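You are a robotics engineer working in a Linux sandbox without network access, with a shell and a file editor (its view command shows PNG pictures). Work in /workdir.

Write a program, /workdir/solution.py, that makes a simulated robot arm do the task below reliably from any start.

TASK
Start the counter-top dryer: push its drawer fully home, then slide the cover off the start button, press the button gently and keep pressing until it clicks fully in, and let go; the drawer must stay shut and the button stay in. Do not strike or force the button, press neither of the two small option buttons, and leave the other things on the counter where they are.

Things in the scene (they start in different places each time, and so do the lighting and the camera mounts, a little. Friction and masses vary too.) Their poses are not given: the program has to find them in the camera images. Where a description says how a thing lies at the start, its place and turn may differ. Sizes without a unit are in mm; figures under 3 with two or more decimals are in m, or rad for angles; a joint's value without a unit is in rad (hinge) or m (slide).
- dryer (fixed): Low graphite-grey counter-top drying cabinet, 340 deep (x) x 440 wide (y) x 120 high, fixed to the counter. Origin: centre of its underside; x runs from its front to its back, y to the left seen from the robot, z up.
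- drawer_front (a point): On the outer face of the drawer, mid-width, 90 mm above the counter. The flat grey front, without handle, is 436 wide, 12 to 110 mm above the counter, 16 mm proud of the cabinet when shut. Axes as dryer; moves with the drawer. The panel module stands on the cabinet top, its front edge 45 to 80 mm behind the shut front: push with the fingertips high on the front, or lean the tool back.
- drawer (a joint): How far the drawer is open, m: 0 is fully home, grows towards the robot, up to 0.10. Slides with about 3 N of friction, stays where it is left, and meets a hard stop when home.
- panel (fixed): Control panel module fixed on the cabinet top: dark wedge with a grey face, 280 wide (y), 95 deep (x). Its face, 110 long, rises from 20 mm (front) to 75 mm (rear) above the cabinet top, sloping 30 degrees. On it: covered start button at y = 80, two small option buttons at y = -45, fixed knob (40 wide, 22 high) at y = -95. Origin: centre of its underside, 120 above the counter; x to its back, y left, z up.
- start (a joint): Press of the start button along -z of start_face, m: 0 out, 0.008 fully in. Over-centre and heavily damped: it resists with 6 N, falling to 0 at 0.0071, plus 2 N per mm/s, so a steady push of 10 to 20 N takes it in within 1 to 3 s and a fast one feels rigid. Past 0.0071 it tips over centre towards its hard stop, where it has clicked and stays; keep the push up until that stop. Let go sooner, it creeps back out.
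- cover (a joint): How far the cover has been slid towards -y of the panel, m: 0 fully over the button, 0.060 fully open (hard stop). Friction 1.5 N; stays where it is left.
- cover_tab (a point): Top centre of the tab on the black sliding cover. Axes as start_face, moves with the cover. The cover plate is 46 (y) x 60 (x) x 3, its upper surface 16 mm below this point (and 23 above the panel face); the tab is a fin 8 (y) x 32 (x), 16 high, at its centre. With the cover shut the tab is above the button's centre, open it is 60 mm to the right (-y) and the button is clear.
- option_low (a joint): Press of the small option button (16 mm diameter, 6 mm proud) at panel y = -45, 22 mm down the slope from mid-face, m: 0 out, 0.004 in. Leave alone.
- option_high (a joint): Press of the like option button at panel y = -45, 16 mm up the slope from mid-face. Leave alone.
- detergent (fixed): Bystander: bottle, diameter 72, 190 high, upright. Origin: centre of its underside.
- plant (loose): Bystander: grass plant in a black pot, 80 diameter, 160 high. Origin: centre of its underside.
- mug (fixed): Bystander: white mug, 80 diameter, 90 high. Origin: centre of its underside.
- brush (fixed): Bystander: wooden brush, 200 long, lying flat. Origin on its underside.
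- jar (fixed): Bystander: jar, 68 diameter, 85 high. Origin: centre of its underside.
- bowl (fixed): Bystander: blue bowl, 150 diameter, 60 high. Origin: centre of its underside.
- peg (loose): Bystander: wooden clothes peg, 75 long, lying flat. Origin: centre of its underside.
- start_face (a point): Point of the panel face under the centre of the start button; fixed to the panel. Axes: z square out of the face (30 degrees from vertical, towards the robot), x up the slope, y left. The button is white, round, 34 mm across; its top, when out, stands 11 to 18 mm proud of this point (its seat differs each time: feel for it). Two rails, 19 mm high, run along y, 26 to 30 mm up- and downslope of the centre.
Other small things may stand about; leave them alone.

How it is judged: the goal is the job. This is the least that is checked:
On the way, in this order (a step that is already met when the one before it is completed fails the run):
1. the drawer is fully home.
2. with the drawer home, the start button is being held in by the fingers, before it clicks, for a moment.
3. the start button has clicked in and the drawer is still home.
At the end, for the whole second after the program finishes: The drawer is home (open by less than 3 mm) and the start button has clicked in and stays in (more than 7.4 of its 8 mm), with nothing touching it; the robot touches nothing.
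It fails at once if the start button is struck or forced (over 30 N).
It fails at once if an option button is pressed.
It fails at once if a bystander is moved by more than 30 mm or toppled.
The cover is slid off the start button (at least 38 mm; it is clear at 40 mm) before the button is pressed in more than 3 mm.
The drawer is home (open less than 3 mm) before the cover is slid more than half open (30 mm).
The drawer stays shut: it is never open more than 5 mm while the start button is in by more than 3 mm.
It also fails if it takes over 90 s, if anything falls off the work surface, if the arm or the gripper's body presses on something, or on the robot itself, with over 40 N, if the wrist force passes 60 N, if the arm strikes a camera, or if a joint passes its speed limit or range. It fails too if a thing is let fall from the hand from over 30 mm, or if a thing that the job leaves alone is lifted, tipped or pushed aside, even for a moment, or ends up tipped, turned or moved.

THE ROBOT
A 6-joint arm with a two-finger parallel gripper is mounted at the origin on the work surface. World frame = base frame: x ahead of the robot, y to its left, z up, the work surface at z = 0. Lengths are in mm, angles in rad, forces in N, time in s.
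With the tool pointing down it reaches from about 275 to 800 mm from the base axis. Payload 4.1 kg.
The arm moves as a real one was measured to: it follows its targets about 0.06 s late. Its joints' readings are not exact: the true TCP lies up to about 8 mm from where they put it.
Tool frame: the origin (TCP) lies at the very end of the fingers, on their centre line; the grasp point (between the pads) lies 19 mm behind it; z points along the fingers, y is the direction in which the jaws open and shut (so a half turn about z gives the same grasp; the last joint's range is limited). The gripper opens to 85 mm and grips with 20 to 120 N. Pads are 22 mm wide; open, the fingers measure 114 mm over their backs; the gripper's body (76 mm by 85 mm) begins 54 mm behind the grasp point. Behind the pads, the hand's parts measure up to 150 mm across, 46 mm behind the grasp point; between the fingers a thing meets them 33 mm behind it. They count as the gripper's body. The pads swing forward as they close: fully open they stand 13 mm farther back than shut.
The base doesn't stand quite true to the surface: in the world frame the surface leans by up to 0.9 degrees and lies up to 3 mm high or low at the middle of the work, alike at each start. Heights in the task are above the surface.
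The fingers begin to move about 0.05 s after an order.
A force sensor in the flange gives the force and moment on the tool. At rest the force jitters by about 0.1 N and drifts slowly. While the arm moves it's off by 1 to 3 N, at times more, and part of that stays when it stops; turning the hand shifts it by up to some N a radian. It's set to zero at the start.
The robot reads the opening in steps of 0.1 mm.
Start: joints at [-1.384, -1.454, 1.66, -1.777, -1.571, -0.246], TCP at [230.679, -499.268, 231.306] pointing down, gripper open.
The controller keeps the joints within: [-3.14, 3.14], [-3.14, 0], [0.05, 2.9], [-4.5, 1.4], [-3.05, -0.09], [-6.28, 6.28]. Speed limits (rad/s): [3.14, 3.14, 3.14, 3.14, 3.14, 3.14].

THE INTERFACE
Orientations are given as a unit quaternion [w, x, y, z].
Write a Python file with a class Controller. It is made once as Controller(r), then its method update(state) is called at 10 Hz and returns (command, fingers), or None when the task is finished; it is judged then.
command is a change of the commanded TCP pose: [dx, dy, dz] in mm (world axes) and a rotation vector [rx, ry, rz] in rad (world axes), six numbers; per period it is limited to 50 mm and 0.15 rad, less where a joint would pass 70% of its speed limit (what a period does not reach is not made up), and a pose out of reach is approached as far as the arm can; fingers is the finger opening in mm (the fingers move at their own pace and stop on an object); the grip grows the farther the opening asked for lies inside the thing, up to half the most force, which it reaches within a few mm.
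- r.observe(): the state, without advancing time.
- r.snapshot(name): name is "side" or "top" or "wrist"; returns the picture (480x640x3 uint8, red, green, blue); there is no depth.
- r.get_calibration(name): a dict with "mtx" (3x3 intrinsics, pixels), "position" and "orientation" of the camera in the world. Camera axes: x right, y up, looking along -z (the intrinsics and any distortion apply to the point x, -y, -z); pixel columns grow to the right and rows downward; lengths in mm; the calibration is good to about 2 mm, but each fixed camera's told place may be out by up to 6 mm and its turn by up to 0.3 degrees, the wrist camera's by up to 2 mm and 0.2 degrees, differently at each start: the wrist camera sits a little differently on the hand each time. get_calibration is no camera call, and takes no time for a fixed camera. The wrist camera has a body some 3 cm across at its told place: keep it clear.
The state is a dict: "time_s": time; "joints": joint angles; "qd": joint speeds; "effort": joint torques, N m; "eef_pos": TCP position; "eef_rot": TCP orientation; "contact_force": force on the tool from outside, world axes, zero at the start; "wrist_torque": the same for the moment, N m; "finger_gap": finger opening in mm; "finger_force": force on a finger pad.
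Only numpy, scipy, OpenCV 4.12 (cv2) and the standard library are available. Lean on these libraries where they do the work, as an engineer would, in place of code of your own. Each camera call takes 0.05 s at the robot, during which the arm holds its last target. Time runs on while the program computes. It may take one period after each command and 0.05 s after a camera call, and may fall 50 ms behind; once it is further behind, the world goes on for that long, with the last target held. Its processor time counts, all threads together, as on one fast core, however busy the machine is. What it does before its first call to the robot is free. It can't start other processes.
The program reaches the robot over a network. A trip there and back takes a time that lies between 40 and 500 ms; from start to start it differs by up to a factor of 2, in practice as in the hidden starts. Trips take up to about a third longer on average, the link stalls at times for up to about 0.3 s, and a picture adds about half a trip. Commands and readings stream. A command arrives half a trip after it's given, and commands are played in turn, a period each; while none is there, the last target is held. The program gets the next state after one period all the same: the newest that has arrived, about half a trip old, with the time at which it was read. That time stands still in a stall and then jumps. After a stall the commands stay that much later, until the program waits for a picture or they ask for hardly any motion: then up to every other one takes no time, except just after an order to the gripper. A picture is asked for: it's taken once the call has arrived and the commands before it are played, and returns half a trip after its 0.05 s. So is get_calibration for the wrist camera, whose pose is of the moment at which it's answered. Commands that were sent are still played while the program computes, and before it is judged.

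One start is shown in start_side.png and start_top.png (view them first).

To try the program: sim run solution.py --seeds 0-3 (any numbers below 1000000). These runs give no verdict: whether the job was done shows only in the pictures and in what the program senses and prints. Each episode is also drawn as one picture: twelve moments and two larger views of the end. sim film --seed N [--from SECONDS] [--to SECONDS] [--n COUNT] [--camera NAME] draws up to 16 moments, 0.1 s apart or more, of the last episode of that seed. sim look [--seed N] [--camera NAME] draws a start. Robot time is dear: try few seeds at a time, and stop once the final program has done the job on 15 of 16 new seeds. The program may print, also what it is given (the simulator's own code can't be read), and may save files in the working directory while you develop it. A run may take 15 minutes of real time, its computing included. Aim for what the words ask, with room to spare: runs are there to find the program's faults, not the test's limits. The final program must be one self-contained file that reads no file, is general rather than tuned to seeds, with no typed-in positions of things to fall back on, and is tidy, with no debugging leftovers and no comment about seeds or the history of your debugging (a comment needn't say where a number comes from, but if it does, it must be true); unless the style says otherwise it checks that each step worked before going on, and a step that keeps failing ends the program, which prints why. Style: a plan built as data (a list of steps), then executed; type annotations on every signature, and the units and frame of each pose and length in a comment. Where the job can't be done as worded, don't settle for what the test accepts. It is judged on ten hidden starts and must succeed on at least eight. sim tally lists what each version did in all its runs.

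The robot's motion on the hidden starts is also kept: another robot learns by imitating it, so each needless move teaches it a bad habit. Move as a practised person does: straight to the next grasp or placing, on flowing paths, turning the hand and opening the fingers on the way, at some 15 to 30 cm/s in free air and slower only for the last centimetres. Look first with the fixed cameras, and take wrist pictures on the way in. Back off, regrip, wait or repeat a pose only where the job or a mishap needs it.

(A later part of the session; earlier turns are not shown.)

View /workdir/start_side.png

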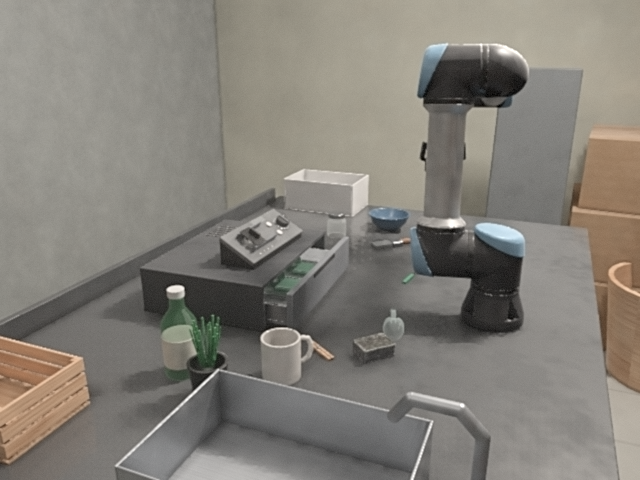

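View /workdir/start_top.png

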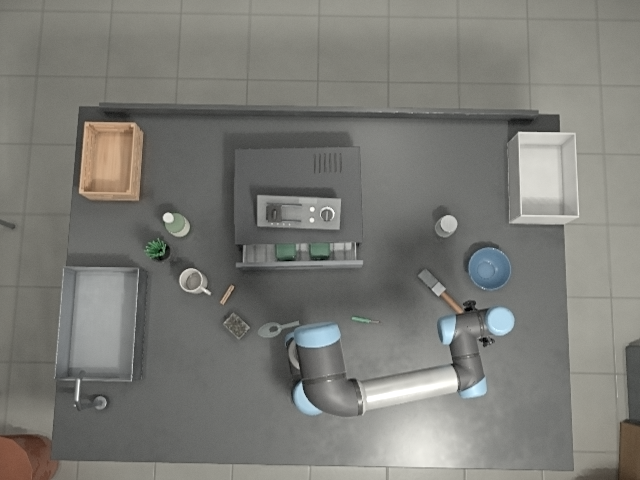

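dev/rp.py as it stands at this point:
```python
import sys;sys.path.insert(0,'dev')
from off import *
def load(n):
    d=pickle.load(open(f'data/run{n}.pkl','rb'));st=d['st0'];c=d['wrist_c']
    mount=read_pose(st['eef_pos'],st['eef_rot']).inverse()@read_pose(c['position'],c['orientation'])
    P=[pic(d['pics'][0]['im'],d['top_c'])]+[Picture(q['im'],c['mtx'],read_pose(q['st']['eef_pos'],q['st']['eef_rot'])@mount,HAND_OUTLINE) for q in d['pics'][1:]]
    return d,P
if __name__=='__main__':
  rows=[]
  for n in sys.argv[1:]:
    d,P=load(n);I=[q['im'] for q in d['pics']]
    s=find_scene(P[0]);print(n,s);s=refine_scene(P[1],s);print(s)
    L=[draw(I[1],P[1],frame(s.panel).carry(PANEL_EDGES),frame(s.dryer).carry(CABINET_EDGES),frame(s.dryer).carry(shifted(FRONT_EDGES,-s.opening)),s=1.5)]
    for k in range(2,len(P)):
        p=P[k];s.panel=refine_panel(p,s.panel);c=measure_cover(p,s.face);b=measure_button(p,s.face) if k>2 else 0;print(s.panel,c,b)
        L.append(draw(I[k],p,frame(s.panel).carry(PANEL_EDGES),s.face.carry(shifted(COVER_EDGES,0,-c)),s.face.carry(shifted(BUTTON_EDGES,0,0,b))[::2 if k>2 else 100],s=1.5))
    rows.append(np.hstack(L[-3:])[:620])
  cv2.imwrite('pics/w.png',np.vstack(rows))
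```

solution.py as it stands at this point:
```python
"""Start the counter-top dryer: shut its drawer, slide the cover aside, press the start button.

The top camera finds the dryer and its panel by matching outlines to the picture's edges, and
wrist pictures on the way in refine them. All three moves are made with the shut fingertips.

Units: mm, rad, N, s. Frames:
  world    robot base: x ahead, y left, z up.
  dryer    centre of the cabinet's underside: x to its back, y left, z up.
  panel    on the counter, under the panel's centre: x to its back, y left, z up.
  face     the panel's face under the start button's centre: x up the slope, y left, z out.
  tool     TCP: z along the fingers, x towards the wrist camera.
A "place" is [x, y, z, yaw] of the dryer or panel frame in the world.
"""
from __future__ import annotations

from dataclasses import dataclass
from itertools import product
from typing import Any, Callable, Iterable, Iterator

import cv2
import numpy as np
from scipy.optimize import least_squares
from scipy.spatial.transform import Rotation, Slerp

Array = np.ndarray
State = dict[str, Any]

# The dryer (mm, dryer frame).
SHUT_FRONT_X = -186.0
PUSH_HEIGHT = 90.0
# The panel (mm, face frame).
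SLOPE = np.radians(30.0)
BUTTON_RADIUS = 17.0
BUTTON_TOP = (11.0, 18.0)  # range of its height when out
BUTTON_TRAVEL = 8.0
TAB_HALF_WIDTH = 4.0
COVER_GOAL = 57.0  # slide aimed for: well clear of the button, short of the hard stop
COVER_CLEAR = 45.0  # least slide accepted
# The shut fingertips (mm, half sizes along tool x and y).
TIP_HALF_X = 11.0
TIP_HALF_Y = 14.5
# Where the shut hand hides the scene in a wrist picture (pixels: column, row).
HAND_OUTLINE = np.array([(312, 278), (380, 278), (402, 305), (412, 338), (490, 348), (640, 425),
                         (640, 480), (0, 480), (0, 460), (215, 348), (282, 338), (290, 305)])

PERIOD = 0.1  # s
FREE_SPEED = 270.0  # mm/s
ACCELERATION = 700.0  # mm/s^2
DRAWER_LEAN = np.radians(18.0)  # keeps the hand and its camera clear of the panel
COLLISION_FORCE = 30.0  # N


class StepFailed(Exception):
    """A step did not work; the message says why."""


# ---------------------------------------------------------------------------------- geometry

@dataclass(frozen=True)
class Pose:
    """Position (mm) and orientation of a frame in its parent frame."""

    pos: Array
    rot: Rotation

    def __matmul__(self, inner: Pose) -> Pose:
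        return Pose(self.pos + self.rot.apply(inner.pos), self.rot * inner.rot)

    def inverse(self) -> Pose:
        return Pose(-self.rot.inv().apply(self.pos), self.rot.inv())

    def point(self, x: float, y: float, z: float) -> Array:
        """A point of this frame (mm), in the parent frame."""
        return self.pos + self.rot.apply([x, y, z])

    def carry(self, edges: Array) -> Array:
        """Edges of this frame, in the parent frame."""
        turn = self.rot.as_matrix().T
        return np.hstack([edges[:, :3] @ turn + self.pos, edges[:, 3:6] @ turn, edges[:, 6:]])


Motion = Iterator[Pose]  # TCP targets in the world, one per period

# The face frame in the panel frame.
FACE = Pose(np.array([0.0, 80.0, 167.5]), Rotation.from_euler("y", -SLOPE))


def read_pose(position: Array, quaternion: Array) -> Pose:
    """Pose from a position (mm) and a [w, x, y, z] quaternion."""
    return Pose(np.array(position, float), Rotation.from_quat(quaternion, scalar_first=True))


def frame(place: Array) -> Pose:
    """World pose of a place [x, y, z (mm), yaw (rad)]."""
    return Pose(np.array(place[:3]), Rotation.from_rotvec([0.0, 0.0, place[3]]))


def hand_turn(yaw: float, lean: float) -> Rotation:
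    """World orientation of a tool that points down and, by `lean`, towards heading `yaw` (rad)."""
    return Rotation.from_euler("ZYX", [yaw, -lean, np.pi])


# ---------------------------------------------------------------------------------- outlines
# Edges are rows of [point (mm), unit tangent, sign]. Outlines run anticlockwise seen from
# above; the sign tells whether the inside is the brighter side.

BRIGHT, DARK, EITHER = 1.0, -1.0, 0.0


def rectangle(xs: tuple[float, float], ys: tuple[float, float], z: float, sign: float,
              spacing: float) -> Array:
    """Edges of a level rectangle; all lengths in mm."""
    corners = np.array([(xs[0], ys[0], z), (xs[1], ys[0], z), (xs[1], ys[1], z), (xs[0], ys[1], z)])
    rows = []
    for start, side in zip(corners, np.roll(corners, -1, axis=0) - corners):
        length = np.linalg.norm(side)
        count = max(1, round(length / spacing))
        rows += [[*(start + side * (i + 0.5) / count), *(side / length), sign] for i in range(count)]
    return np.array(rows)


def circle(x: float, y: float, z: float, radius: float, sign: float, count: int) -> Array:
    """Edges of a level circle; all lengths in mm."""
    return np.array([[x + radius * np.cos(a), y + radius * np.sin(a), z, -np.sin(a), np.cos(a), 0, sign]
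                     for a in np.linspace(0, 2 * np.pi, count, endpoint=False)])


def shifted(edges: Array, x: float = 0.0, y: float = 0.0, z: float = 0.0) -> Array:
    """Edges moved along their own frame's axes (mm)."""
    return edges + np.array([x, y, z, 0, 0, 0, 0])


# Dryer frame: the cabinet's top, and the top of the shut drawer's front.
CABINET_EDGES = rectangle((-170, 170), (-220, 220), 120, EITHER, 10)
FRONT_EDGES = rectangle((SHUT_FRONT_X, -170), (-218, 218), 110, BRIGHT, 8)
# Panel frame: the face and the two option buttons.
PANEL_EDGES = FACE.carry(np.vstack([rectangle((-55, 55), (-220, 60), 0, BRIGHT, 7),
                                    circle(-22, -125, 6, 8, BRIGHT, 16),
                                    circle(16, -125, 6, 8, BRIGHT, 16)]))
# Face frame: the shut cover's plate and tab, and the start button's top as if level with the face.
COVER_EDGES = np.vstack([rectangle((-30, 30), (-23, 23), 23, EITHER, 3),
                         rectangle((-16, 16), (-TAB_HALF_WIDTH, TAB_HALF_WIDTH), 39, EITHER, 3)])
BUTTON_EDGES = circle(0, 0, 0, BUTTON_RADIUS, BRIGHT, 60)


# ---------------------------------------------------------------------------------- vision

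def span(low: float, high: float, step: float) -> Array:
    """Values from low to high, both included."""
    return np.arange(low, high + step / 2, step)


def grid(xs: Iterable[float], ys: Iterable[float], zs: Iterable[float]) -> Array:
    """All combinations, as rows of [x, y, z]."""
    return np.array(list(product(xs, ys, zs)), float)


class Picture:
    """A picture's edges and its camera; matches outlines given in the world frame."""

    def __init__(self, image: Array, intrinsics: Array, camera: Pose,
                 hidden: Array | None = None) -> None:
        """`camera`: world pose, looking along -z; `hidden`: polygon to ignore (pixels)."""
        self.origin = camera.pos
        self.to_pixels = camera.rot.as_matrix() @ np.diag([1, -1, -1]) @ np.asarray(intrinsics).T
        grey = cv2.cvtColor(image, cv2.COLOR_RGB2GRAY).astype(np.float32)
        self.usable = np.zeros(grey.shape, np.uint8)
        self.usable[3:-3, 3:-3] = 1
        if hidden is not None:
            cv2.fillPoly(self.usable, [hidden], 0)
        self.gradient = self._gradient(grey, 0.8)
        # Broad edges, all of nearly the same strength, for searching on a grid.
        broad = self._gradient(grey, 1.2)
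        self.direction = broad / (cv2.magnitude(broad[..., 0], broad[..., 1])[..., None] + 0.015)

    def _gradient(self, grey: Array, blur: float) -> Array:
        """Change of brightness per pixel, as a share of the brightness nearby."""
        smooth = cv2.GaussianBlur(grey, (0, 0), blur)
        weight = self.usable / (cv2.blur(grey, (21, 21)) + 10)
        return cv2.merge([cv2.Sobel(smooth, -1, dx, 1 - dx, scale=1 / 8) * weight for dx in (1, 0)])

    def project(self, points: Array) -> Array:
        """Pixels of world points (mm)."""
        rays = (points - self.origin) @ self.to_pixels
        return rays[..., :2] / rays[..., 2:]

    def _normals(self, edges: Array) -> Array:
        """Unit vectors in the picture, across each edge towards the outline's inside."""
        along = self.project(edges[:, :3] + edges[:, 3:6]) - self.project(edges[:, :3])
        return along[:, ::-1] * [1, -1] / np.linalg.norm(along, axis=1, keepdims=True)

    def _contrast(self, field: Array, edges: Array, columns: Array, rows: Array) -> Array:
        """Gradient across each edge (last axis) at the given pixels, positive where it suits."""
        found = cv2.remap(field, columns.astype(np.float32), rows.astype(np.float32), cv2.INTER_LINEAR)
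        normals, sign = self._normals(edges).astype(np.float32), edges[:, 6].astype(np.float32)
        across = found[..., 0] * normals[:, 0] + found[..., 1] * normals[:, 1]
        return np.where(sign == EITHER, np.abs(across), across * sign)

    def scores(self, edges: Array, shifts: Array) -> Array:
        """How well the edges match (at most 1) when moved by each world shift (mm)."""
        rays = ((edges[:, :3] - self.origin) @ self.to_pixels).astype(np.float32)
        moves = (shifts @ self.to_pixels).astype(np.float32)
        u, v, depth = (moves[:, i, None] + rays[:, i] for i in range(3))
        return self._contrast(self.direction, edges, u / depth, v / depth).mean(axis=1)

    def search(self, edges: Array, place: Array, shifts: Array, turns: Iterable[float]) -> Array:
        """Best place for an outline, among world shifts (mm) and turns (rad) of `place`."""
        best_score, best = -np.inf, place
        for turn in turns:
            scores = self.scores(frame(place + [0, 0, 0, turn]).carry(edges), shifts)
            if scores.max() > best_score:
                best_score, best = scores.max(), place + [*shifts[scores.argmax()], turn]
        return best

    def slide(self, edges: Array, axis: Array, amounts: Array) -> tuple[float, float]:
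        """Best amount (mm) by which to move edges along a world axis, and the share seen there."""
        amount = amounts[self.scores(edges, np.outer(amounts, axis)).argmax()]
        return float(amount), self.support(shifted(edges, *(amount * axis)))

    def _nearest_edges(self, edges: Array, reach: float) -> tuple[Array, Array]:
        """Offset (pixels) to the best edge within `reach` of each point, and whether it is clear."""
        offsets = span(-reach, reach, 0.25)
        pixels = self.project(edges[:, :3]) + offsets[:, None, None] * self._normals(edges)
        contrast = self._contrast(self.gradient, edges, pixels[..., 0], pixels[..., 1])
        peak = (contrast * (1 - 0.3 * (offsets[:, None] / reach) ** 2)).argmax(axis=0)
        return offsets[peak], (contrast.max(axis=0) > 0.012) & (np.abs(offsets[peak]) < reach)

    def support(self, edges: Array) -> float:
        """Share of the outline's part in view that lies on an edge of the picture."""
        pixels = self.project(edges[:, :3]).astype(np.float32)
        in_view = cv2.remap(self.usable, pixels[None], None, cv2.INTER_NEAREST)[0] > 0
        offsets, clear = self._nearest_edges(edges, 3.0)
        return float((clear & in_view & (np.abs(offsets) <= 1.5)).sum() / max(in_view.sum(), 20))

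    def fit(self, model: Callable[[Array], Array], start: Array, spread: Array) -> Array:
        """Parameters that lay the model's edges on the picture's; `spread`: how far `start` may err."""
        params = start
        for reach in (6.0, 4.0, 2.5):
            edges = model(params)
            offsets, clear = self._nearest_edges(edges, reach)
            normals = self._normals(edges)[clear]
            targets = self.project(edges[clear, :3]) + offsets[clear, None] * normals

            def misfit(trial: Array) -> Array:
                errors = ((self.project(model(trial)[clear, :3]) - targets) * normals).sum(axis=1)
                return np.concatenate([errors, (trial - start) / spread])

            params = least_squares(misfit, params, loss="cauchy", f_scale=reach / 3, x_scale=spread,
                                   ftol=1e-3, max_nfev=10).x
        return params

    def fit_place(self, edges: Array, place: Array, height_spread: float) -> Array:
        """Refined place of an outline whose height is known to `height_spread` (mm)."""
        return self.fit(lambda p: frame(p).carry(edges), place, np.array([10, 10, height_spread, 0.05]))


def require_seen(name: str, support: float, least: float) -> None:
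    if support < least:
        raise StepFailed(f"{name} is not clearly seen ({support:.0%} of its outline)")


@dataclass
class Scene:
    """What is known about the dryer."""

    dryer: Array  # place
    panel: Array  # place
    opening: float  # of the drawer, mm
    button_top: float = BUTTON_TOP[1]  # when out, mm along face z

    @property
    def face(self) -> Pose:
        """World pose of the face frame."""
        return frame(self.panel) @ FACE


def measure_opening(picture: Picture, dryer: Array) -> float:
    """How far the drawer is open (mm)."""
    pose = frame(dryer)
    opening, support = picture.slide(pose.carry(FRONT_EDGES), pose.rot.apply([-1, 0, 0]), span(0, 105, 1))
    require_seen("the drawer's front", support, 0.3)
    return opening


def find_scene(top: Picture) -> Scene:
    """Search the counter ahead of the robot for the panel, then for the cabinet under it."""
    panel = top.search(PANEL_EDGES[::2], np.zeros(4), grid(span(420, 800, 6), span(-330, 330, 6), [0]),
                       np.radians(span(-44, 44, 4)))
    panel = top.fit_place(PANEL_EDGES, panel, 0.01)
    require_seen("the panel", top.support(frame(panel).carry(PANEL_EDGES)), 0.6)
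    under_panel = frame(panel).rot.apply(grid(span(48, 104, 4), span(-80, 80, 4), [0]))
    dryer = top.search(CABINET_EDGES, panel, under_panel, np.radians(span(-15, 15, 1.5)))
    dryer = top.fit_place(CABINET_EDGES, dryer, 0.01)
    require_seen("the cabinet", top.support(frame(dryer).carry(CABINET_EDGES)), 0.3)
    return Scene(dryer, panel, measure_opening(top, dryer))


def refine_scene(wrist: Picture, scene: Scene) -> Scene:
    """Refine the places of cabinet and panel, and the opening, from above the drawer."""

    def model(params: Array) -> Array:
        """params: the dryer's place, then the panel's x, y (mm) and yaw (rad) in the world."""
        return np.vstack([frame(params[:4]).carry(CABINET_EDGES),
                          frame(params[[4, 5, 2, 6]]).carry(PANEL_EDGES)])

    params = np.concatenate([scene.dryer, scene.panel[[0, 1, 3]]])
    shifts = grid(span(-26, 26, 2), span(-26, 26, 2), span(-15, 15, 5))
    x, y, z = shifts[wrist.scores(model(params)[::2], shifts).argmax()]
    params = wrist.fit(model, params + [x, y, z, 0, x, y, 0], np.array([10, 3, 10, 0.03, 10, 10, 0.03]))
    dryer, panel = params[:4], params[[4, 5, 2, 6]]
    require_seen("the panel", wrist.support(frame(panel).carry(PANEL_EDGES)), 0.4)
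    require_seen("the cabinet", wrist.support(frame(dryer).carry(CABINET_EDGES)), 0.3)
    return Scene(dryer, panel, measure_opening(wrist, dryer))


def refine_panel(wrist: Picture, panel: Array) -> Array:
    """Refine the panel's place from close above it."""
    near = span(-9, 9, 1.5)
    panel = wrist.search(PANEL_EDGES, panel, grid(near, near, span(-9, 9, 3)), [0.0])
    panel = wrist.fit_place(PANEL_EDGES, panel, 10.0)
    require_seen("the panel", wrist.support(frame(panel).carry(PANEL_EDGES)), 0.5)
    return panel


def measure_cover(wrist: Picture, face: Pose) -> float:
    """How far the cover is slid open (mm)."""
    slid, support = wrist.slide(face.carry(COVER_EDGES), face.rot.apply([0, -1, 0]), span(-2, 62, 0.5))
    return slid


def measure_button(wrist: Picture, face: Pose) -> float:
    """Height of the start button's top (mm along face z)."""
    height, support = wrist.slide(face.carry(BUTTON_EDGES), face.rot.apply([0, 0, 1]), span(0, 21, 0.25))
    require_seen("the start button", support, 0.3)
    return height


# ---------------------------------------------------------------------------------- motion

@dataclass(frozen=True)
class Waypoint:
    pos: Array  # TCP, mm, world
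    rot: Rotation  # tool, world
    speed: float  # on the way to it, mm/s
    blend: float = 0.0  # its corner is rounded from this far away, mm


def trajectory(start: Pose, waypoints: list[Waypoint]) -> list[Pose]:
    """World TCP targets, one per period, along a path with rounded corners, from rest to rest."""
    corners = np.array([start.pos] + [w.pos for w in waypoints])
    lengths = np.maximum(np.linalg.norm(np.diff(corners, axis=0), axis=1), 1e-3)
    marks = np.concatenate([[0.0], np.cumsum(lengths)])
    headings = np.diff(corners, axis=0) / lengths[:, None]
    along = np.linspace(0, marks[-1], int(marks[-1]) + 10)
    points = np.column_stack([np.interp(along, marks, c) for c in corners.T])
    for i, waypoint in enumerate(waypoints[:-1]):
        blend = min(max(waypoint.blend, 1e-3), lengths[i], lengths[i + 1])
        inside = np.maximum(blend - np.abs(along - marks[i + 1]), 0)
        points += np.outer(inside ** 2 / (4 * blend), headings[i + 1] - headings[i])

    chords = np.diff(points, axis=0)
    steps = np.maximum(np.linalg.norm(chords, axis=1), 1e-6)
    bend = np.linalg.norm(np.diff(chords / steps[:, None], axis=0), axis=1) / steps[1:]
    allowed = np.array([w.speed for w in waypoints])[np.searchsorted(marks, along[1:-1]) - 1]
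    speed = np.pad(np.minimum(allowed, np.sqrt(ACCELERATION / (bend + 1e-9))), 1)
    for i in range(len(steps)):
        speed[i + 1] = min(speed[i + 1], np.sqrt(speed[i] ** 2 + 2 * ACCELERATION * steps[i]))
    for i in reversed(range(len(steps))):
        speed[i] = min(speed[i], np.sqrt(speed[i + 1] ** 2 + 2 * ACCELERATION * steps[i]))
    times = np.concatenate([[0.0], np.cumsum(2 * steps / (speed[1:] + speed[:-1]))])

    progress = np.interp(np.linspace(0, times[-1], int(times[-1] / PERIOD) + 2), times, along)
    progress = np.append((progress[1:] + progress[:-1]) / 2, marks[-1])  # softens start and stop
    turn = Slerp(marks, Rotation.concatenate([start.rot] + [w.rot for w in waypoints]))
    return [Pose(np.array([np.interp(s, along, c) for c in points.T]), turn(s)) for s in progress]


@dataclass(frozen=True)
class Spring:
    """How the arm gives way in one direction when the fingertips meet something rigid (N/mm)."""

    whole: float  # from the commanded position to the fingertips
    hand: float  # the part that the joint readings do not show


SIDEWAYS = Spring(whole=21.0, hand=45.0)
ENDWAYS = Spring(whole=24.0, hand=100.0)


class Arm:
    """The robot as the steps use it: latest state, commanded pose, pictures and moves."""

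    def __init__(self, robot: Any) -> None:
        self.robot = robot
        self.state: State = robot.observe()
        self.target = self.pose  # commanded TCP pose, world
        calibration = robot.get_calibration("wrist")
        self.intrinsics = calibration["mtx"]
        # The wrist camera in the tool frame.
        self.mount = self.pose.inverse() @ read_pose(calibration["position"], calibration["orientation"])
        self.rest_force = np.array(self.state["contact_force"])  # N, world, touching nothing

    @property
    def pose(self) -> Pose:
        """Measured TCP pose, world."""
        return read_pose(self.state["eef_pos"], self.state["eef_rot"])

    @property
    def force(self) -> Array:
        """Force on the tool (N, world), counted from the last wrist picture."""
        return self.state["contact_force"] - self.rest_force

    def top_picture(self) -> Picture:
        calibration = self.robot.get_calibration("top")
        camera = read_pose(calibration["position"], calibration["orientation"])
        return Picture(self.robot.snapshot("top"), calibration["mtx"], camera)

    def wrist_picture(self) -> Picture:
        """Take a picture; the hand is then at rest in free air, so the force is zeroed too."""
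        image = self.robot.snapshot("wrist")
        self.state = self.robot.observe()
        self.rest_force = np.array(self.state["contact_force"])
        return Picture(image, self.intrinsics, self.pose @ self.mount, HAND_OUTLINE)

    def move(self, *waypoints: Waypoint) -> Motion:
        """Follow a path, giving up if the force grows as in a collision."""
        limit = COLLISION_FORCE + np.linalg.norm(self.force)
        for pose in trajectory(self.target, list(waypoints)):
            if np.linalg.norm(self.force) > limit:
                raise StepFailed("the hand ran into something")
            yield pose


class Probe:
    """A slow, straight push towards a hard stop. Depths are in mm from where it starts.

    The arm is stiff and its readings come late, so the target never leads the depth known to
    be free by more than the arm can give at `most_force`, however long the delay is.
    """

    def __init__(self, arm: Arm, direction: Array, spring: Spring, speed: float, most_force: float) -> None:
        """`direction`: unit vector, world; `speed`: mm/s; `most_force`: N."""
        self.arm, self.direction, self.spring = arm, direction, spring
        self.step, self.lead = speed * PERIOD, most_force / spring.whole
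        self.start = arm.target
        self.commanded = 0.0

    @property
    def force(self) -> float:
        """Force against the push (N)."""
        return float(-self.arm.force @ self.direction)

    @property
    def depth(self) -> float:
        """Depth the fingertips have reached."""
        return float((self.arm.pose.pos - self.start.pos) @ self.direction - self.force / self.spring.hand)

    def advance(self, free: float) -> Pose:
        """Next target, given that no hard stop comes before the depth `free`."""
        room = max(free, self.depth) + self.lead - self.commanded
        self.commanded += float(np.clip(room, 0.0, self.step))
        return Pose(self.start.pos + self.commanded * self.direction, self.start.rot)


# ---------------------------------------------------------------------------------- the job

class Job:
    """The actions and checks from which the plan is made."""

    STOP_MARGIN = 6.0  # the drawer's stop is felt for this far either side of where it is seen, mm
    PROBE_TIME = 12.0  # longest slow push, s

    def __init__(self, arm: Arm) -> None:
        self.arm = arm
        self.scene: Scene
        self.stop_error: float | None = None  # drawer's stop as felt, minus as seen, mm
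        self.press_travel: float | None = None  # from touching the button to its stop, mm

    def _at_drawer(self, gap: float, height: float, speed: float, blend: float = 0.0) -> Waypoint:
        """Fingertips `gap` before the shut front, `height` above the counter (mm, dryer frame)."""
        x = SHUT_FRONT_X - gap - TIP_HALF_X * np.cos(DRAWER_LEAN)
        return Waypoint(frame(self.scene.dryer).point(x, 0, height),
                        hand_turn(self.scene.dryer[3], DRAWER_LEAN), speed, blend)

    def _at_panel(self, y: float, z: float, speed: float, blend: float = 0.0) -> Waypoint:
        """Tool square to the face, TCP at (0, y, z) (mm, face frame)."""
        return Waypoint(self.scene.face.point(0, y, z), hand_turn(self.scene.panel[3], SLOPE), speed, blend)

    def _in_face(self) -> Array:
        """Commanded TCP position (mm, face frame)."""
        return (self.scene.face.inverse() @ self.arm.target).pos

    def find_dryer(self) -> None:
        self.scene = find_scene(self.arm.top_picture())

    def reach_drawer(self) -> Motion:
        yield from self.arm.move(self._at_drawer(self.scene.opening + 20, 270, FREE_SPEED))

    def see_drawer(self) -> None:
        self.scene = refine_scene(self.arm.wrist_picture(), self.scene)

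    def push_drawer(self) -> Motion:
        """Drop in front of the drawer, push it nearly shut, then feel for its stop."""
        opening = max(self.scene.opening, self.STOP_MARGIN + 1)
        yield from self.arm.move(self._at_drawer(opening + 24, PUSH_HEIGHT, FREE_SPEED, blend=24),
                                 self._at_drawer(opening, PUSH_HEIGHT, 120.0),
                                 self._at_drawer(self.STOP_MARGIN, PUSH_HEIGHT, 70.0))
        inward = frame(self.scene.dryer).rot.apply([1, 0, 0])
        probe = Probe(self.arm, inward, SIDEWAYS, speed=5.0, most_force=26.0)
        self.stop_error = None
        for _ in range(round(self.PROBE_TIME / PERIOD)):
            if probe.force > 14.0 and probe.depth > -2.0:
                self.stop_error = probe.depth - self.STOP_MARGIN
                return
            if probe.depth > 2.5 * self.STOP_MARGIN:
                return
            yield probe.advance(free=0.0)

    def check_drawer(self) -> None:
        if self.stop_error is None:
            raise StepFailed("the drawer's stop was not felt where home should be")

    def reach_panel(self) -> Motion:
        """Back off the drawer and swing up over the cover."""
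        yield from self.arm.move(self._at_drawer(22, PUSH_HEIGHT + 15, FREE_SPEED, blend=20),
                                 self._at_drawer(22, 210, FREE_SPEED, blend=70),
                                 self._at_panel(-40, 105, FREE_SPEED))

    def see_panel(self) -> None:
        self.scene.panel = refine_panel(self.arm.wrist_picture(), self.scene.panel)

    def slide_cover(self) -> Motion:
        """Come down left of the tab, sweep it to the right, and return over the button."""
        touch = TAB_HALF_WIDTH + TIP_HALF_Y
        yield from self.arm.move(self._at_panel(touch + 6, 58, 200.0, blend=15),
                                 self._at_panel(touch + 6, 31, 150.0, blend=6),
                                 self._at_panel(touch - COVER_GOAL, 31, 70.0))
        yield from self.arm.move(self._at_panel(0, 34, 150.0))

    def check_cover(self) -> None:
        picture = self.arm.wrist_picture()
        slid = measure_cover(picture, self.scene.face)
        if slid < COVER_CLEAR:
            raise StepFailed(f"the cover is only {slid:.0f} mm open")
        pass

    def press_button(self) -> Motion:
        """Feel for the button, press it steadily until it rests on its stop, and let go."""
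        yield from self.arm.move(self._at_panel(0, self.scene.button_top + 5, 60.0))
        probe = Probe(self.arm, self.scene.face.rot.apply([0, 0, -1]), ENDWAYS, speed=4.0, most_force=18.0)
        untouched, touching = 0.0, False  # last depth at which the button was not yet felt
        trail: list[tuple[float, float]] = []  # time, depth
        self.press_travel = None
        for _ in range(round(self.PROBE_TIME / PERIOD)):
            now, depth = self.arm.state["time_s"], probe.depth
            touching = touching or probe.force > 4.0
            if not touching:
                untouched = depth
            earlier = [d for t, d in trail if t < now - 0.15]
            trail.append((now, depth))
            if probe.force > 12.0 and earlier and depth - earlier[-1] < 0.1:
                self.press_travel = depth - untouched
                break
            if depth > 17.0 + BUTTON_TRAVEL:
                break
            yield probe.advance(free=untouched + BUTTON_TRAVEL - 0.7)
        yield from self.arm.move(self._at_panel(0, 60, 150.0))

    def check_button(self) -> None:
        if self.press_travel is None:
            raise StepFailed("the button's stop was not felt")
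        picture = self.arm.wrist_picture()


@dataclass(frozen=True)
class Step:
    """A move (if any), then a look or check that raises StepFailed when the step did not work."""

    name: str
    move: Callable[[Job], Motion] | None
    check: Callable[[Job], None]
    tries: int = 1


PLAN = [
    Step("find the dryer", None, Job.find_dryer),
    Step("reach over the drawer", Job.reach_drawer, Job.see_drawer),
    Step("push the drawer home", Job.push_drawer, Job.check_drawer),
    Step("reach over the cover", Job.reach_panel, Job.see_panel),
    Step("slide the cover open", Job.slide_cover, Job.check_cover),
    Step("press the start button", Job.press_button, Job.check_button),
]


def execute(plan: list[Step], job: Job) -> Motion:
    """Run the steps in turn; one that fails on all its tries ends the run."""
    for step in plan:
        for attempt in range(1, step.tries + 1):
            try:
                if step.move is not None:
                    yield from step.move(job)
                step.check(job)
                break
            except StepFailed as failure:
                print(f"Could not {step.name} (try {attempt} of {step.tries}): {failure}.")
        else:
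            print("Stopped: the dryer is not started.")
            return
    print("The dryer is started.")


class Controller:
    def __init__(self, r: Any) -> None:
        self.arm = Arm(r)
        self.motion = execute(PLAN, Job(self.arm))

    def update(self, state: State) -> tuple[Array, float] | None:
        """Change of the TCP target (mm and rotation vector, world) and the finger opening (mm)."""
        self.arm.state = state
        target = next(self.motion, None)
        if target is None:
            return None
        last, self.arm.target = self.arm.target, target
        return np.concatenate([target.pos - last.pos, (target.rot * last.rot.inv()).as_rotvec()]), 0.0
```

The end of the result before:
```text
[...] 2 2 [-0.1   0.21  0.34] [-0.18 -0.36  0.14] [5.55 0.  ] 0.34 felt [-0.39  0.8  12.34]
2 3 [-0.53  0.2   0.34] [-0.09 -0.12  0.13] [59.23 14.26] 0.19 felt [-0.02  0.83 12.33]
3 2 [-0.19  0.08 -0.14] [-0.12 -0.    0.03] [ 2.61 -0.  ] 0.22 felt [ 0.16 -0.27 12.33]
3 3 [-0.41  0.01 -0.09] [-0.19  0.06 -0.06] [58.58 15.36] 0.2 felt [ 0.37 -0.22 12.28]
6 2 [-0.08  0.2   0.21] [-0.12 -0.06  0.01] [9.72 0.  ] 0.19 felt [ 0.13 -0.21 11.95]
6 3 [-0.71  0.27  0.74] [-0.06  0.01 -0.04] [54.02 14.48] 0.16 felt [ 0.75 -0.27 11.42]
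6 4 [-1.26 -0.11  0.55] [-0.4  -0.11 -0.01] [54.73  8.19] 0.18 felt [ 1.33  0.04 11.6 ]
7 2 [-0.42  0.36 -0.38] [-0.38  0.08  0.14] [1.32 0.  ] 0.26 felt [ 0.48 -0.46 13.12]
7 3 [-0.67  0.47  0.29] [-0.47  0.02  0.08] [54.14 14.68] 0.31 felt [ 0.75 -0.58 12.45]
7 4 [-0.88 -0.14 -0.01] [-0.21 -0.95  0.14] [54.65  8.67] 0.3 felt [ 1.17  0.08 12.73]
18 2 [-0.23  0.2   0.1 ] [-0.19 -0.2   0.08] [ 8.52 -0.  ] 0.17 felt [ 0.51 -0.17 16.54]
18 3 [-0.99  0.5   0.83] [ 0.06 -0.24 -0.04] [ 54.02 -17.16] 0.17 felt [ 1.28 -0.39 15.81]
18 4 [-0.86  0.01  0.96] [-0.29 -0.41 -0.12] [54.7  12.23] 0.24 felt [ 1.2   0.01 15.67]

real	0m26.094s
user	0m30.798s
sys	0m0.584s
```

```bash
cd /workdir; cat >> dev/ba.py <<'E'
T={3:[],4:[]}
for v in V:
    if v['k']>2 and v['n'] in (6,7,18):
        im=draw(v['im'],v['p'],W(v,g,v['q']),s=5);T[v['k']].append(im[190*5:330*5,260*5:410*5])
cv2.imwrite('pics/z1.png',np.vstack([np.hstack(T[3]),np.hstack(T[4])]))
E
python3 dev/ba.py >/dev/null
```

View /workdir/pics/z1.png

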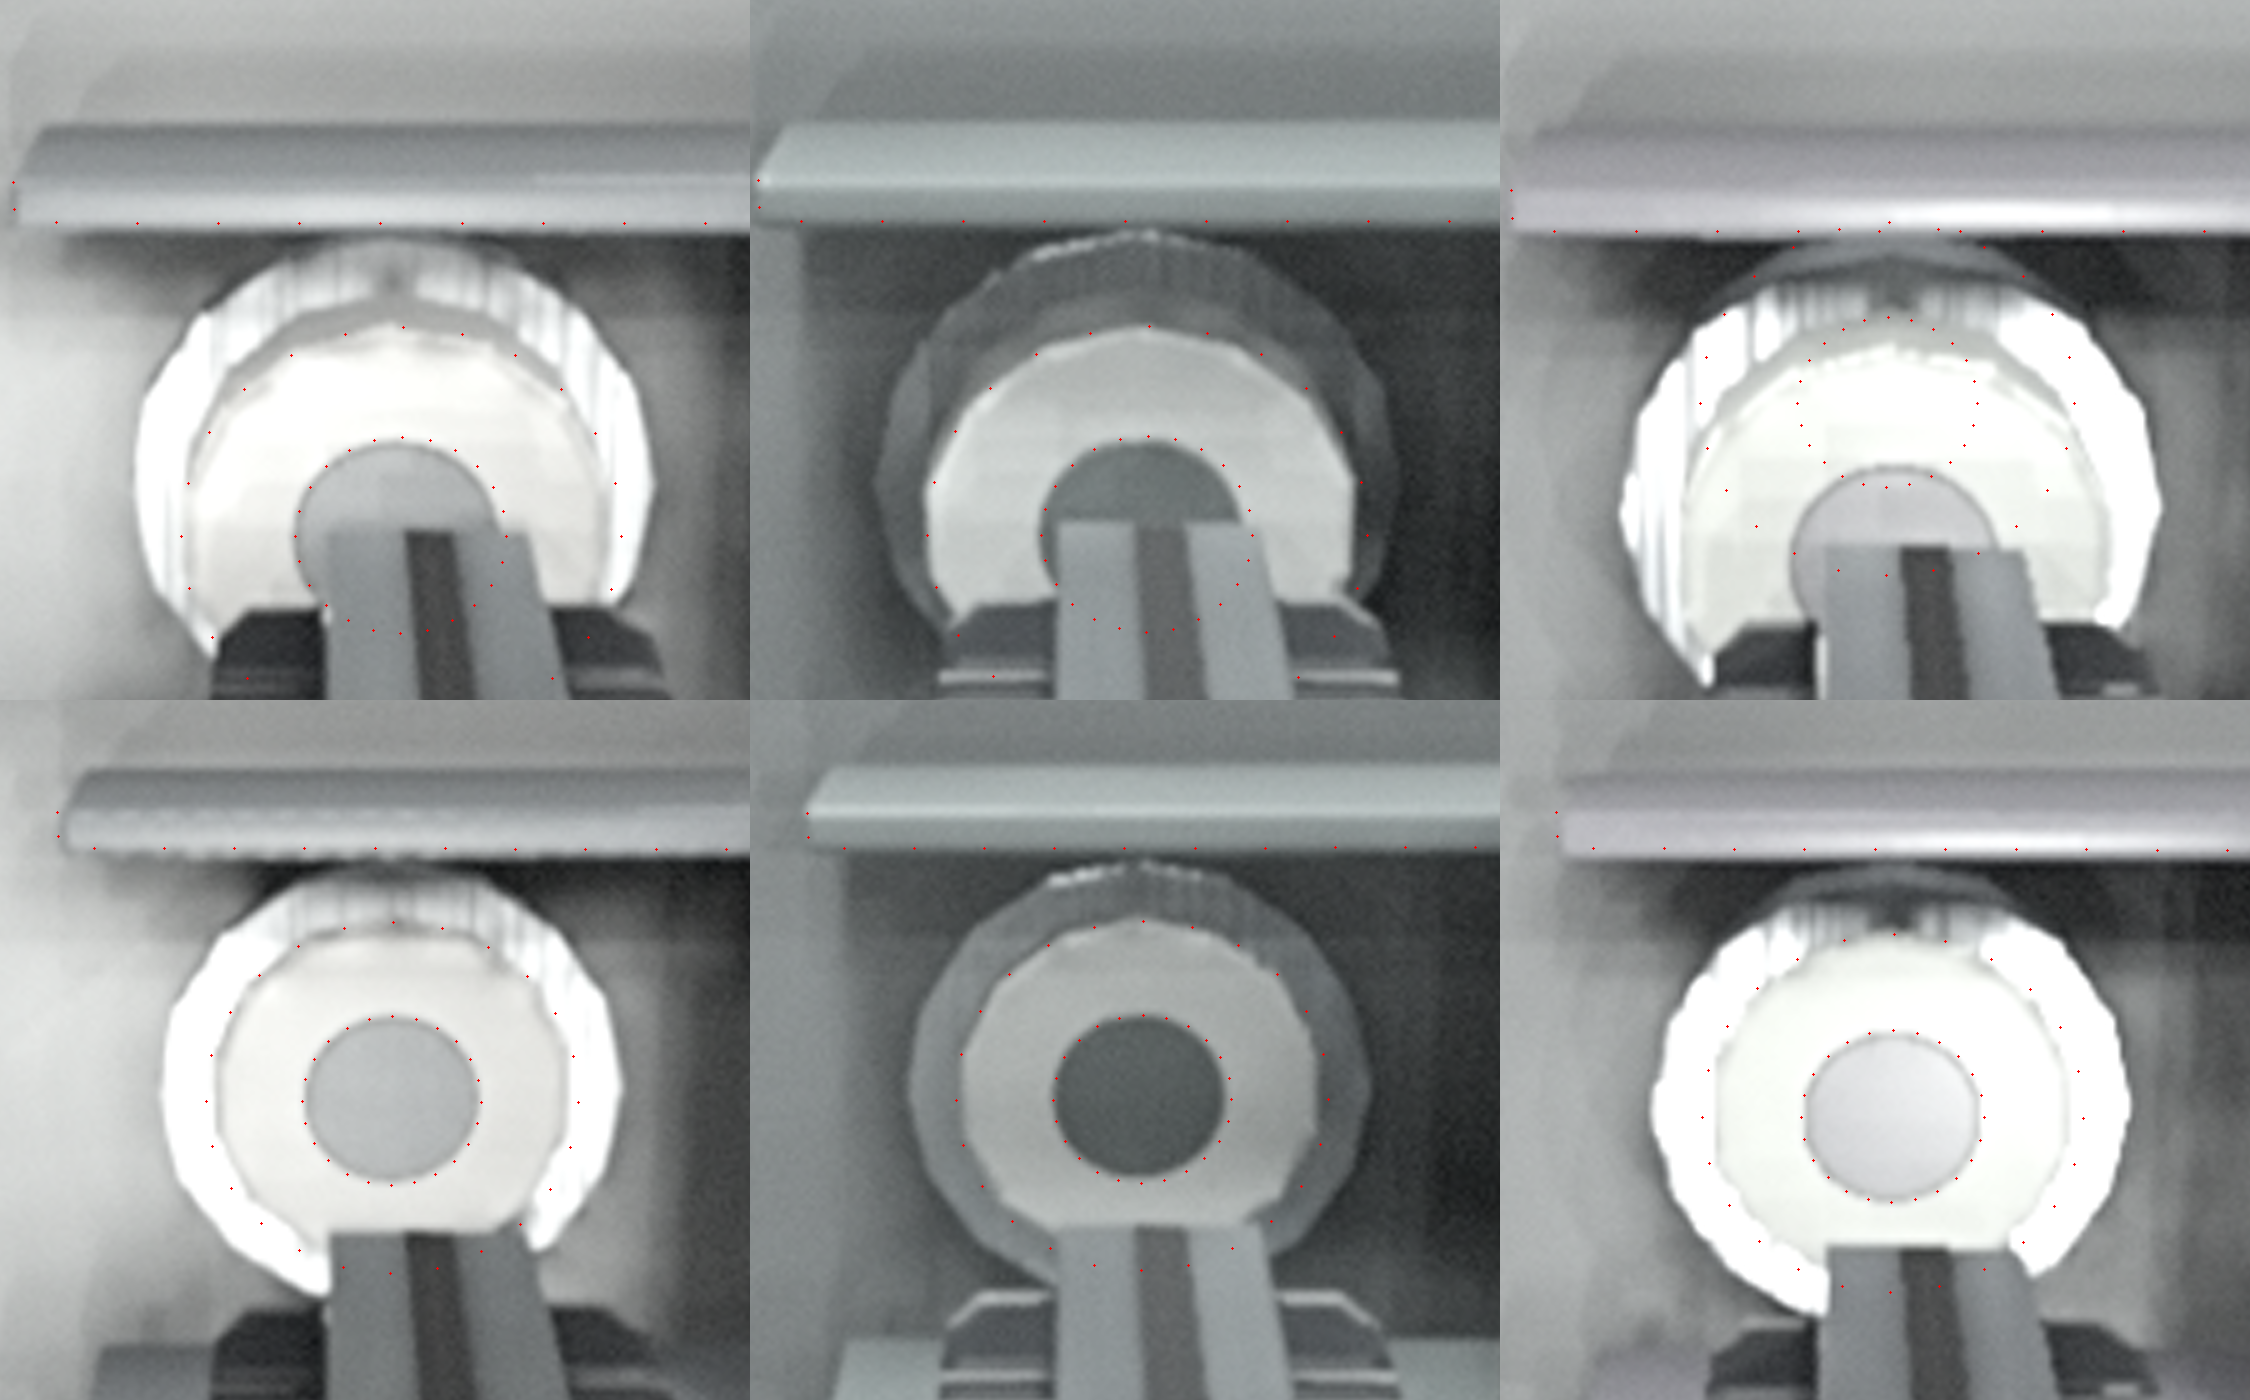

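```bash
cd /workdir; python3 - <<'E'
s=open('solution.py').read()
def R(a,b):
    global s
    assert s.count(a)==1,a
    s=s.replace(a,b)
def B(a,b,new):
    global s
    i=s.index(a);j=s.index(b,i) if b else len(s)
    s=s[:i]+new+s[j:]
R("from dataclasses import","from collections import Counter\nfrom dataclasses import")
B("# The dryer (mm, dryer","# Where the shut hand",'''# The drawer (mm, dryer frame).
SHUT_FRONT_X = -186.0
PUSH_HEIGHT = 90.0
STOP_MARGIN = 6.0  # the stop is felt for from this far before where it is seen
# The panel (mm, face frame).
SLOPE = np.radians(30.0)
BUTTON_TOP = (11.0, 18.0)  # range of the button's height when out
BUTTON_TRAVEL = 8.0
BUTTON_MARGIN = 4.0  # the button is felt for from this far above where it is seen
BUTTON_VIEW = 52.0  # TCP height from which the fingers leave the button's centre in view
TAB_HALF_WIDTH = 4.0
SLIDE_HEIGHT = 30.0  # TCP height between the cover's plate (23) and the top of its tab (39)
COVER_GOAL = 54.0  # slide aimed for: well clear of the button, short of the hard stop
COVER_CLEAR = 45.0  # least slide accepted
# How far from the TCP the shut fingertips touch things (mm).
TIP_AHEAD = 8.5  # the drawer's front, along dryer x
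TIP_ASIDE = 11.5  # the tab, along face y
''')
R("COLLISION_FORCE = 30.0  # N\n","COLLISION_FORCE = 30.0  # N\nPROBE_PERIODS = 150  # longest slow push\n")
B("# Dryer frame: the cabinet's top","\n\n# -----------",'''# Dryer frame: the cabinet's top, and the top of the shut drawer's front.
CABINET_EDGES = rectangle((-170, 170), (-220, 220), 120, EITHER, 10)
FRONT_EDGES = rectangle((SHUT_FRONT_X, -170), (-218, 218), 110, EITHER, 8)
# Face frame: the option buttons, the shut cover's plate and tab, and the grey dot on the start
# button, put level with the face.
OPTION_EDGES = np.vstack([circle(x, -125, 6, 8, BRIGHT, 16) for x in (-22, 16)])
COVER_EDGES = np.vstack([rectangle((-29.5, 29.5), (-23, 23), 22.5, DARK, 3),
                         rectangle((-16, 16), (-TAB_HALF_WIDTH, TAB_HALF_WIDTH), 39, EITHER, 4)])
DOT_EDGES = circle(0, 0, 0, 7.9, DARK, 40)
# Panel frame: the panel from afar, and from close by, with its display and its four lamps.
PANEL_EDGES = FACE.carry(np.vstack([rectangle((-55, 55), (-220, 60), 0, BRIGHT, 7), OPTION_EDGES]))
PANEL_DETAILS = FACE.carry(np.vstack([rectangle((-55, 54.5), (-220, 60), 0, EITHER, 7), OPTION_EDGES,
                                      rectangle((33.4, 51.5), (-140, -80), 0.3, EITHER, 4),
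                                      *(circle(-43.7, y, 0.5, 2.2, BRIGHT, 6) for y in (10, -10, -30, -50))]))
''')
R("button_top: float = BUTTON_TOP[1]  # when out, mm along face z","button_top: float | None = None  # as seen before pressing, mm along face z")
B("def measure_opening","def find_scene",'''def measure_opening(picture: Picture, dryer: Array) -> float:
    """How far the drawer is open (mm); of several good matches the widest, which is the safest."""
    pose, openings = frame(dryer), span(0, 105, 1)
    scores = picture.scores(pose.carry(FRONT_EDGES), np.outer(openings, pose.rot.apply([-1, 0, 0])))
    return float(openings[scores >= 0.85 * scores.max()][-1])


''')
R("frame(params[[4, 5, 2, 6]]).carry(PANEL_EDGES)","frame(params[[4, 5, 2, 6]]).carry(PANEL_DETAILS)")
s=s.replace("wrist.support(frame(panel).carry(PANEL_EDGES))","wrist.support(frame(panel).carry(PANEL_DETAILS))").replace("wrist.search(PANEL_EDGES","wrist.search(PANEL_DETAILS").replace("wrist.fit_place(PANEL_EDGES","wrist.fit_place(PANEL_DETAILS")
B("def measure_cover","\n\n# -----------",'''def measure_cover(wrist: Picture, face: Pose) -> float:
    """How far the cover is slid open (mm)."""
    slid, support = wrist.slide(face.carry(COVER_EDGES), face.rot.apply([0, -1, 0]), span(-2, 62, 0.5))
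    require_seen("the cover", support, 0.25)
    return slid


def measure_button(wrist: Picture, face: Pose) -> float | None:
    """Height of the start button's top (mm along face z), or None if glare hides its dot."""
    height, support = wrist.slide(face.carry(DOT_EDGES), face.rot.apply([0, 0, 1]), span(0, 23, 0.25))
    return height if support > 0.6 else None
''')
B('''        """Follow a path, giving''',"\n\nclass Probe",'''        """Follow a path; if the force grows as in a collision, retrace the last of it and fail."""
        limit = COLLISION_FORCE + np.linalg.norm(self.force)
        path = trajectory(self.target, list(waypoints))
        for i, pose in enumerate(path):
            if np.linalg.norm(self.force) > limit:
                yield from reversed(path[max(i - 8, 0):i])
                raise StepFailed("the hand ran into something")
            yield pose
''')
B("class Job:","class Controller",'''class Job:
    """The moves and checks from which the plan is made."""

    def __init__(self, arm: Arm) -> None:
        self.arm = arm
        self.scene: Scene
        self.retrying = False  # whether the current step has failed before
        self.stop_error: float | None = None  # drawer's stop as felt, beyond where it was seen, mm
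        self.press_travel: float | None = None  # from touching the button to its stop, mm

    def _at_drawer(self, gap: float, height: float, speed: float, blend: float = 0.0) -> Waypoint:
        """Fingertips `gap` before the shut front, `height` above the counter (mm, dryer frame)."""
        return Waypoint(frame(self.scene.dryer).point(SHUT_FRONT_X - gap - TIP_AHEAD, 0, height),
                        hand_turn(self.scene.dryer[3], DRAWER_LEAN), speed, blend)

    def _at_panel(self, y: float, z: float, speed: float, blend: float = 0.0) -> Waypoint:
        """Tool square to the face, TCP at (0, y, z) (mm, face frame)."""
        return Waypoint(self.scene.face.point(0, y, z), hand_turn(self.scene.panel[3], SLOPE), speed, blend)

    def _look_at_panel(self) -> Picture:
        picture = self.arm.wrist_picture()
        self.scene.panel = refine_panel(picture, self.scene.panel)
        return picture

    def find_dryer(self) -> None:
        self.scene = find_scene(self.arm.top_picture())

    def reach_drawer(self) -> Motion:
        """Go to where the wrist camera sees drawer, cabinet and panel; a retry looks from higher."""
        height = 320 if self.retrying else 270
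        yield from self.arm.move(self._at_drawer(self.scene.opening + 20, height, FREE_SPEED))

    def see_drawer(self) -> None:
        self.scene = refine_scene(self.arm.wrist_picture(), self.scene)

    def push_drawer(self) -> Motion:
        """Come down in front of the drawer, push it nearly shut, then feel for its stop."""
        opening = max(self.scene.opening, 2 * STOP_MARGIN)
        yield from self.arm.move(self._at_drawer(opening + 26, PUSH_HEIGHT, FREE_SPEED, blend=26),
                                 self._at_drawer(opening, PUSH_HEIGHT, 120.0),
                                 self._at_drawer(STOP_MARGIN, PUSH_HEIGHT, 70.0))
        inward = frame(self.scene.dryer).rot.apply([1, 0, 0])
        probe = Probe(self.arm, inward, SIDEWAYS, speed=4.0, most_force=26.0)
        self.stop_error = None
        for _ in range(PROBE_PERIODS):
            if probe.force > 14.0 and probe.depth > -2.0:
                self.stop_error = probe.depth - STOP_MARGIN
                return
            if probe.depth > 3 * STOP_MARGIN:
                return
            yield probe.advance(free=0.0)

    def check_drawer(self) -> None:
        if self.stop_error is None:
            raise StepFailed("the drawer's stop was not felt where the cabinet was seen")

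    def reach_panel(self) -> Motion:
        """Back off the drawer and swing up over the cover; a retry looks from higher."""
        if self.retrying:
            yield from self.arm.move(self._at_panel(-50, 140, FREE_SPEED))
        else:
            yield from self.arm.move(self._at_drawer(24, PUSH_HEIGHT + 15, FREE_SPEED, blend=20),
                                     self._at_drawer(24, 210, FREE_SPEED, blend=70),
                                     self._at_panel(-15, 100, FREE_SPEED))

    def see_panel(self) -> None:
        self._look_at_panel()

    def slide_cover(self) -> Motion:
        """Come down left of the tab, sweep it to the right, and rise over the button."""
        touch = TAB_HALF_WIDTH + TIP_ASIDE  # TCP y at which the fingers meet the shut cover's tab
        yield from self.arm.move(self._at_panel(touch + 9, 58, 200.0, blend=18),
                                 self._at_panel(touch + 9, SLIDE_HEIGHT, 150.0, blend=8),
                                 self._at_panel(touch - COVER_GOAL, SLIDE_HEIGHT, 80.0))
        yield from self.arm.move(self._at_panel(0, BUTTON_VIEW, 200.0))

    def check_cover(self) -> None:
        picture = self._look_at_panel()
        slid = measure_cover(picture, self.scene.face)
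        if slid < COVER_CLEAR:
            raise StepFailed(f"the cover is only {slid:.0f} mm open")
        self.scene.button_top = measure_button(picture, self.scene.face)

    def press_button(self) -> Motion:
        """Feel for the button, press it steadily until it rests on its stop, and let go."""
        top = BUTTON_TOP[1] if self.scene.button_top is None else np.clip(self.scene.button_top, *BUTTON_TOP)
        yield from self.arm.move(self._at_panel(0, top + BUTTON_MARGIN, 100.0))
        probe = Probe(self.arm, self.scene.face.rot.apply([0, 0, -1]), ENDWAYS, speed=4.0, most_force=17.0)
        # A button that has been pressed before may be anywhere along its travel.
        sure_travel = 0.0 if self.retrying else BUTTON_TRAVEL - 0.3
        untouched, touching = 0.0, False  # the last depth at which the button was not yet felt
        trail: list[tuple[float, float]] = []  # time (s), depth (mm)
        self.press_travel = None
        for _ in range(PROBE_PERIODS):
            now, depth = self.arm.state["time_s"], probe.depth
            touching = touching or probe.force > 4.0
            if not touching:
                untouched = depth
            earlier = [d for t, d in trail if t < now - 0.15]
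            trail.append((now, depth))
            if probe.force > 12.0 and earlier and depth - earlier[-1] < 0.1:
                self.press_travel = depth - untouched
                break
            if depth > top + BUTTON_MARGIN + 2.0:  # below the face: there is no button here
                break
            yield probe.advance(free=untouched + sure_travel)
        yield from self.arm.move(self._at_panel(0, BUTTON_VIEW, 150.0))

    def check_button(self) -> None:
        """The stop must have been felt at the end of the travel, and the button must stay down."""
        if self.press_travel is None:
            raise StepFailed("the button's stop was not felt")
        if not self.retrying and self.press_travel < BUTTON_TRAVEL - 0.5:
            raise StepFailed(f"the button stopped after {self.press_travel:.1f} mm")
        picture = self._look_at_panel()
        before, after = self.scene.button_top, measure_button(picture, self.scene.face)
        if before is not None and after is not None and before - after < BUTTON_TRAVEL - 2.0:
            raise StepFailed(f"the button is only {before - after:.1f} mm in")


@dataclass(frozen=True)
class Step:
    """A move (if any), then a look or check that raises StepFailed when the step did not work."""

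    name: str
    move: Callable[[Job], Motion] | None
    check: Callable[[Job], None]
    tries: int = 2
    back: int = 0  # how many steps before this one a retry starts


PLAN = [
    Step("find the dryer", None, Job.find_dryer, tries=3),
    Step("reach over the drawer", Job.reach_drawer, Job.see_drawer),
    Step("push the drawer home", Job.push_drawer, Job.check_drawer, back=1),
    Step("reach over the cover", Job.reach_panel, Job.see_panel),
    Step("slide the cover open", Job.slide_cover, Job.check_cover),
    Step("press the start button", Job.press_button, Job.check_button),
]


def execute(plan: list[Step], job: Job) -> Motion:
    """Run the steps in turn; one that fails on all its tries ends the run."""
    failures: Counter[str] = Counter()
    index = 0
    while index < len(plan):
        step = plan[index]
        job.retrying = failures[step.name] > 0
        try:
            if step.move is not None:
                yield from step.move(job)
            step.check(job)
            index += 1
        except StepFailed as failure:
            failures[step.name] += 1
            print(f"Could not {step.name} (try {failures[step.name]} of {step.tries}): {failure}.")
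            if failures[step.name] == step.tries:
                print("Giving up.")
                return
            index -= step.back
    print("The drawer is home, the cover is open and the start button has clicked in.")


''')
open('solution.py','w').write(s)
E
cat > dev/ev.py <<'E'
import sys;sys.path.insert(0,'dev')
from rp import *
def peaks(p,dr):
    pose,o=frame(dr),span(0,105,1);sc=p.scores(pose.carry(FRONT_EDGES),np.outer(o,pose.rot.apply([-1,0,0])))
    i=[k for k in range(len(o)) if sc[k]==sc[max(0,k-4):k+5].max()];i.sort(key=lambda k:-sc[k]);return ' '.join('%d:%.2f'%(o[k],sc[k]) for k in i[:3])
for n in sys.argv[1:]:
    d,P=load(n);s=find_scene(P[0]);t=s
    s=refine_scene(P[1],s);p=P[1]
    print(n,'top',peaks(P[0],t.dryer),'| wrist',peaks(p,s.dryer),'->',t.opening,s.opening,'shift',(s.dryer-t.dryer)[:3],'sup %.2f %.2f'%(p.support(frame(s.panel).carry(PANEL_DETAILS)),p.support(frame(s.dryer).carry(CABINET_EDGES))),'stop',d['job']['stop_error'])
    for k in range(2,len(P)):
        p=P[k];old=s.face;s.panel=refine_panel(p,s.panel);f=s.face
        c=p.slide(f.carry(COVER_EDGES),f.rot.apply([0,-1,0]),span(-2,62,.5));b=p.slide(f.carry(DOT_EDGES),f.rot.apply([0,0,1]),span(0,23,.25))
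        felt=''
        if k==3:
            L=[l for l in d['log'] if l['pr'] is not None and 'press' in l['step']];l=[l for l in L if l['pr'][2]>4][0]
            felt='felt %.1f depth %.1f maxF %.1f travel %s'%(f.inverse().point(*l['st']['eef_pos'])[2],l['pr'][1],max(np.linalg.norm(l['f']) for l in d['log'] if 'press' in l['step']),d['job']['press_travel'])
        print('   ',k,(old.inverse()@f).pos,'sup %.2f'%p.support(frame(s.panel).carry(PANEL_DETAILS)),'cover',np.array(c),'btn',np.array(b),felt)
E
python3 dev/ev.py 2 3 6 7 18 19; time sim look --seed 100 --camera top
```

```text
2 top 48:0.78 65:0.76 81:0.55 | wrist 49:0.60 35:0.45 1:0.44 -> 69.0 52.0 shift [-14.36  -6.37  -5.75] sup 1.00 0.79 stop 2.062331275803773
    2 [ 1.48 -0.09  1.04] sup 1.00 cover [13.    0.65] btn [21.   0.2] 
    3 [-0.4   0.07 -0.05] sup 0.94 cover [60.5   0.57] btn [13.75  0.2 ] felt 12.4 depth 0.0 maxF 15.3 travel None
3 top 53:0.91 64:0.76 75:0.68 | wrist 54:0.82 38:0.55 69:0.51 -> 58.0 55.0 shift [-3.36  3.5  -5.48] sup 0.99 1.00 stop 0.3200018473181263
    2 [ 1.01 -1.36  1.56] sup 0.81 cover [2.5  0.76] btn [15.5   0.35] 
    3 [-0.08 -0.39 -0.05] sup 0.80 cover [58.    0.82] btn [15.   0.2] felt 11.8 depth 4.0 maxF 15.0 travel None
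6 top 42:0.78 63:0.65 25:0.61 | wrist 40:0.68 24:0.51 54:0.38 -> 45.0 40.0 shift [-3.81 -1.05 -4.39] sup 1.00 0.89 stop 4.775826005240102
    2 [ 1.31 -1.04  0.65] sup 0.98 cover [9.5  0.65] btn [15.    0.35] 
    3 [-0.2   0.21  0.44] sup 0.88 cover [48.   0.7] btn [14.75  0.25] felt 11.4 depth 11.0 maxF 20.3 travel 8.279156419141959
    4 [-0.61 -0.54  0.36] sup 0.96 cover [47.5   0.67] btn [8.25 1.  ] 
7 top 32:0.92 43:0.74 55:0.67 | wrist 31:0.75 15:0.49 45:0.48 -> 36.0 32.0 shift [-6.52 -2.83 -7.45] sup 0.99 0.93 stop 1.1640455877501275
    2 [ 1.72 -0.65  1.98] sup 0.68 cover [9.5  0.41] btn [15.5   0.28] 
    3 [-0.38 -0.72 -2.45] sup 0.71 cover [54.5   0.61] btn [16.75  0.25] felt 13.9 depth 10.3 maxF 19.6 travel 8.281055386389204
    4 [-2.4  -0.85  2.42] sup 0.74 cover [53.5   0.73] btn [1.   0.55] 
18 top 35:0.84 19:0.69 46:0.64 | wrist 34:0.68 18:0.55 48:0.44 -> 39.0 35.0 shift [-6.21 -6.   -4.95] sup 1.00 0.72 stop 5.5348202526031205
    2 [ 1.26 -0.73  0.57] sup 1.00 cover [9.   0.61] btn [23.   0.4] 
    3 [-0.5   0.55  0.37] sup 0.90 cover [48.    0.61] btn [8.75 0.  ] felt 15.7 depth 6.4 maxF 18.6 travel 8.166406241009245
    4 [-0.26 -0.88  0.47] sup 0.95 cover [47.    0.68] btn [11.75  1.  ] 
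19 top 56:0.79 73:0.76 88:0.63 | wrist 57:0.72 71:0.53 41:0.50 -> 78.0 57.0 shift [-5.65 -9.5  -6.59] sup 1.00 0.77 stop None
picture: /workdir/pics/look_4.png

real	0m3.584s
user	0m0.043s
sys	0m0.008s
```

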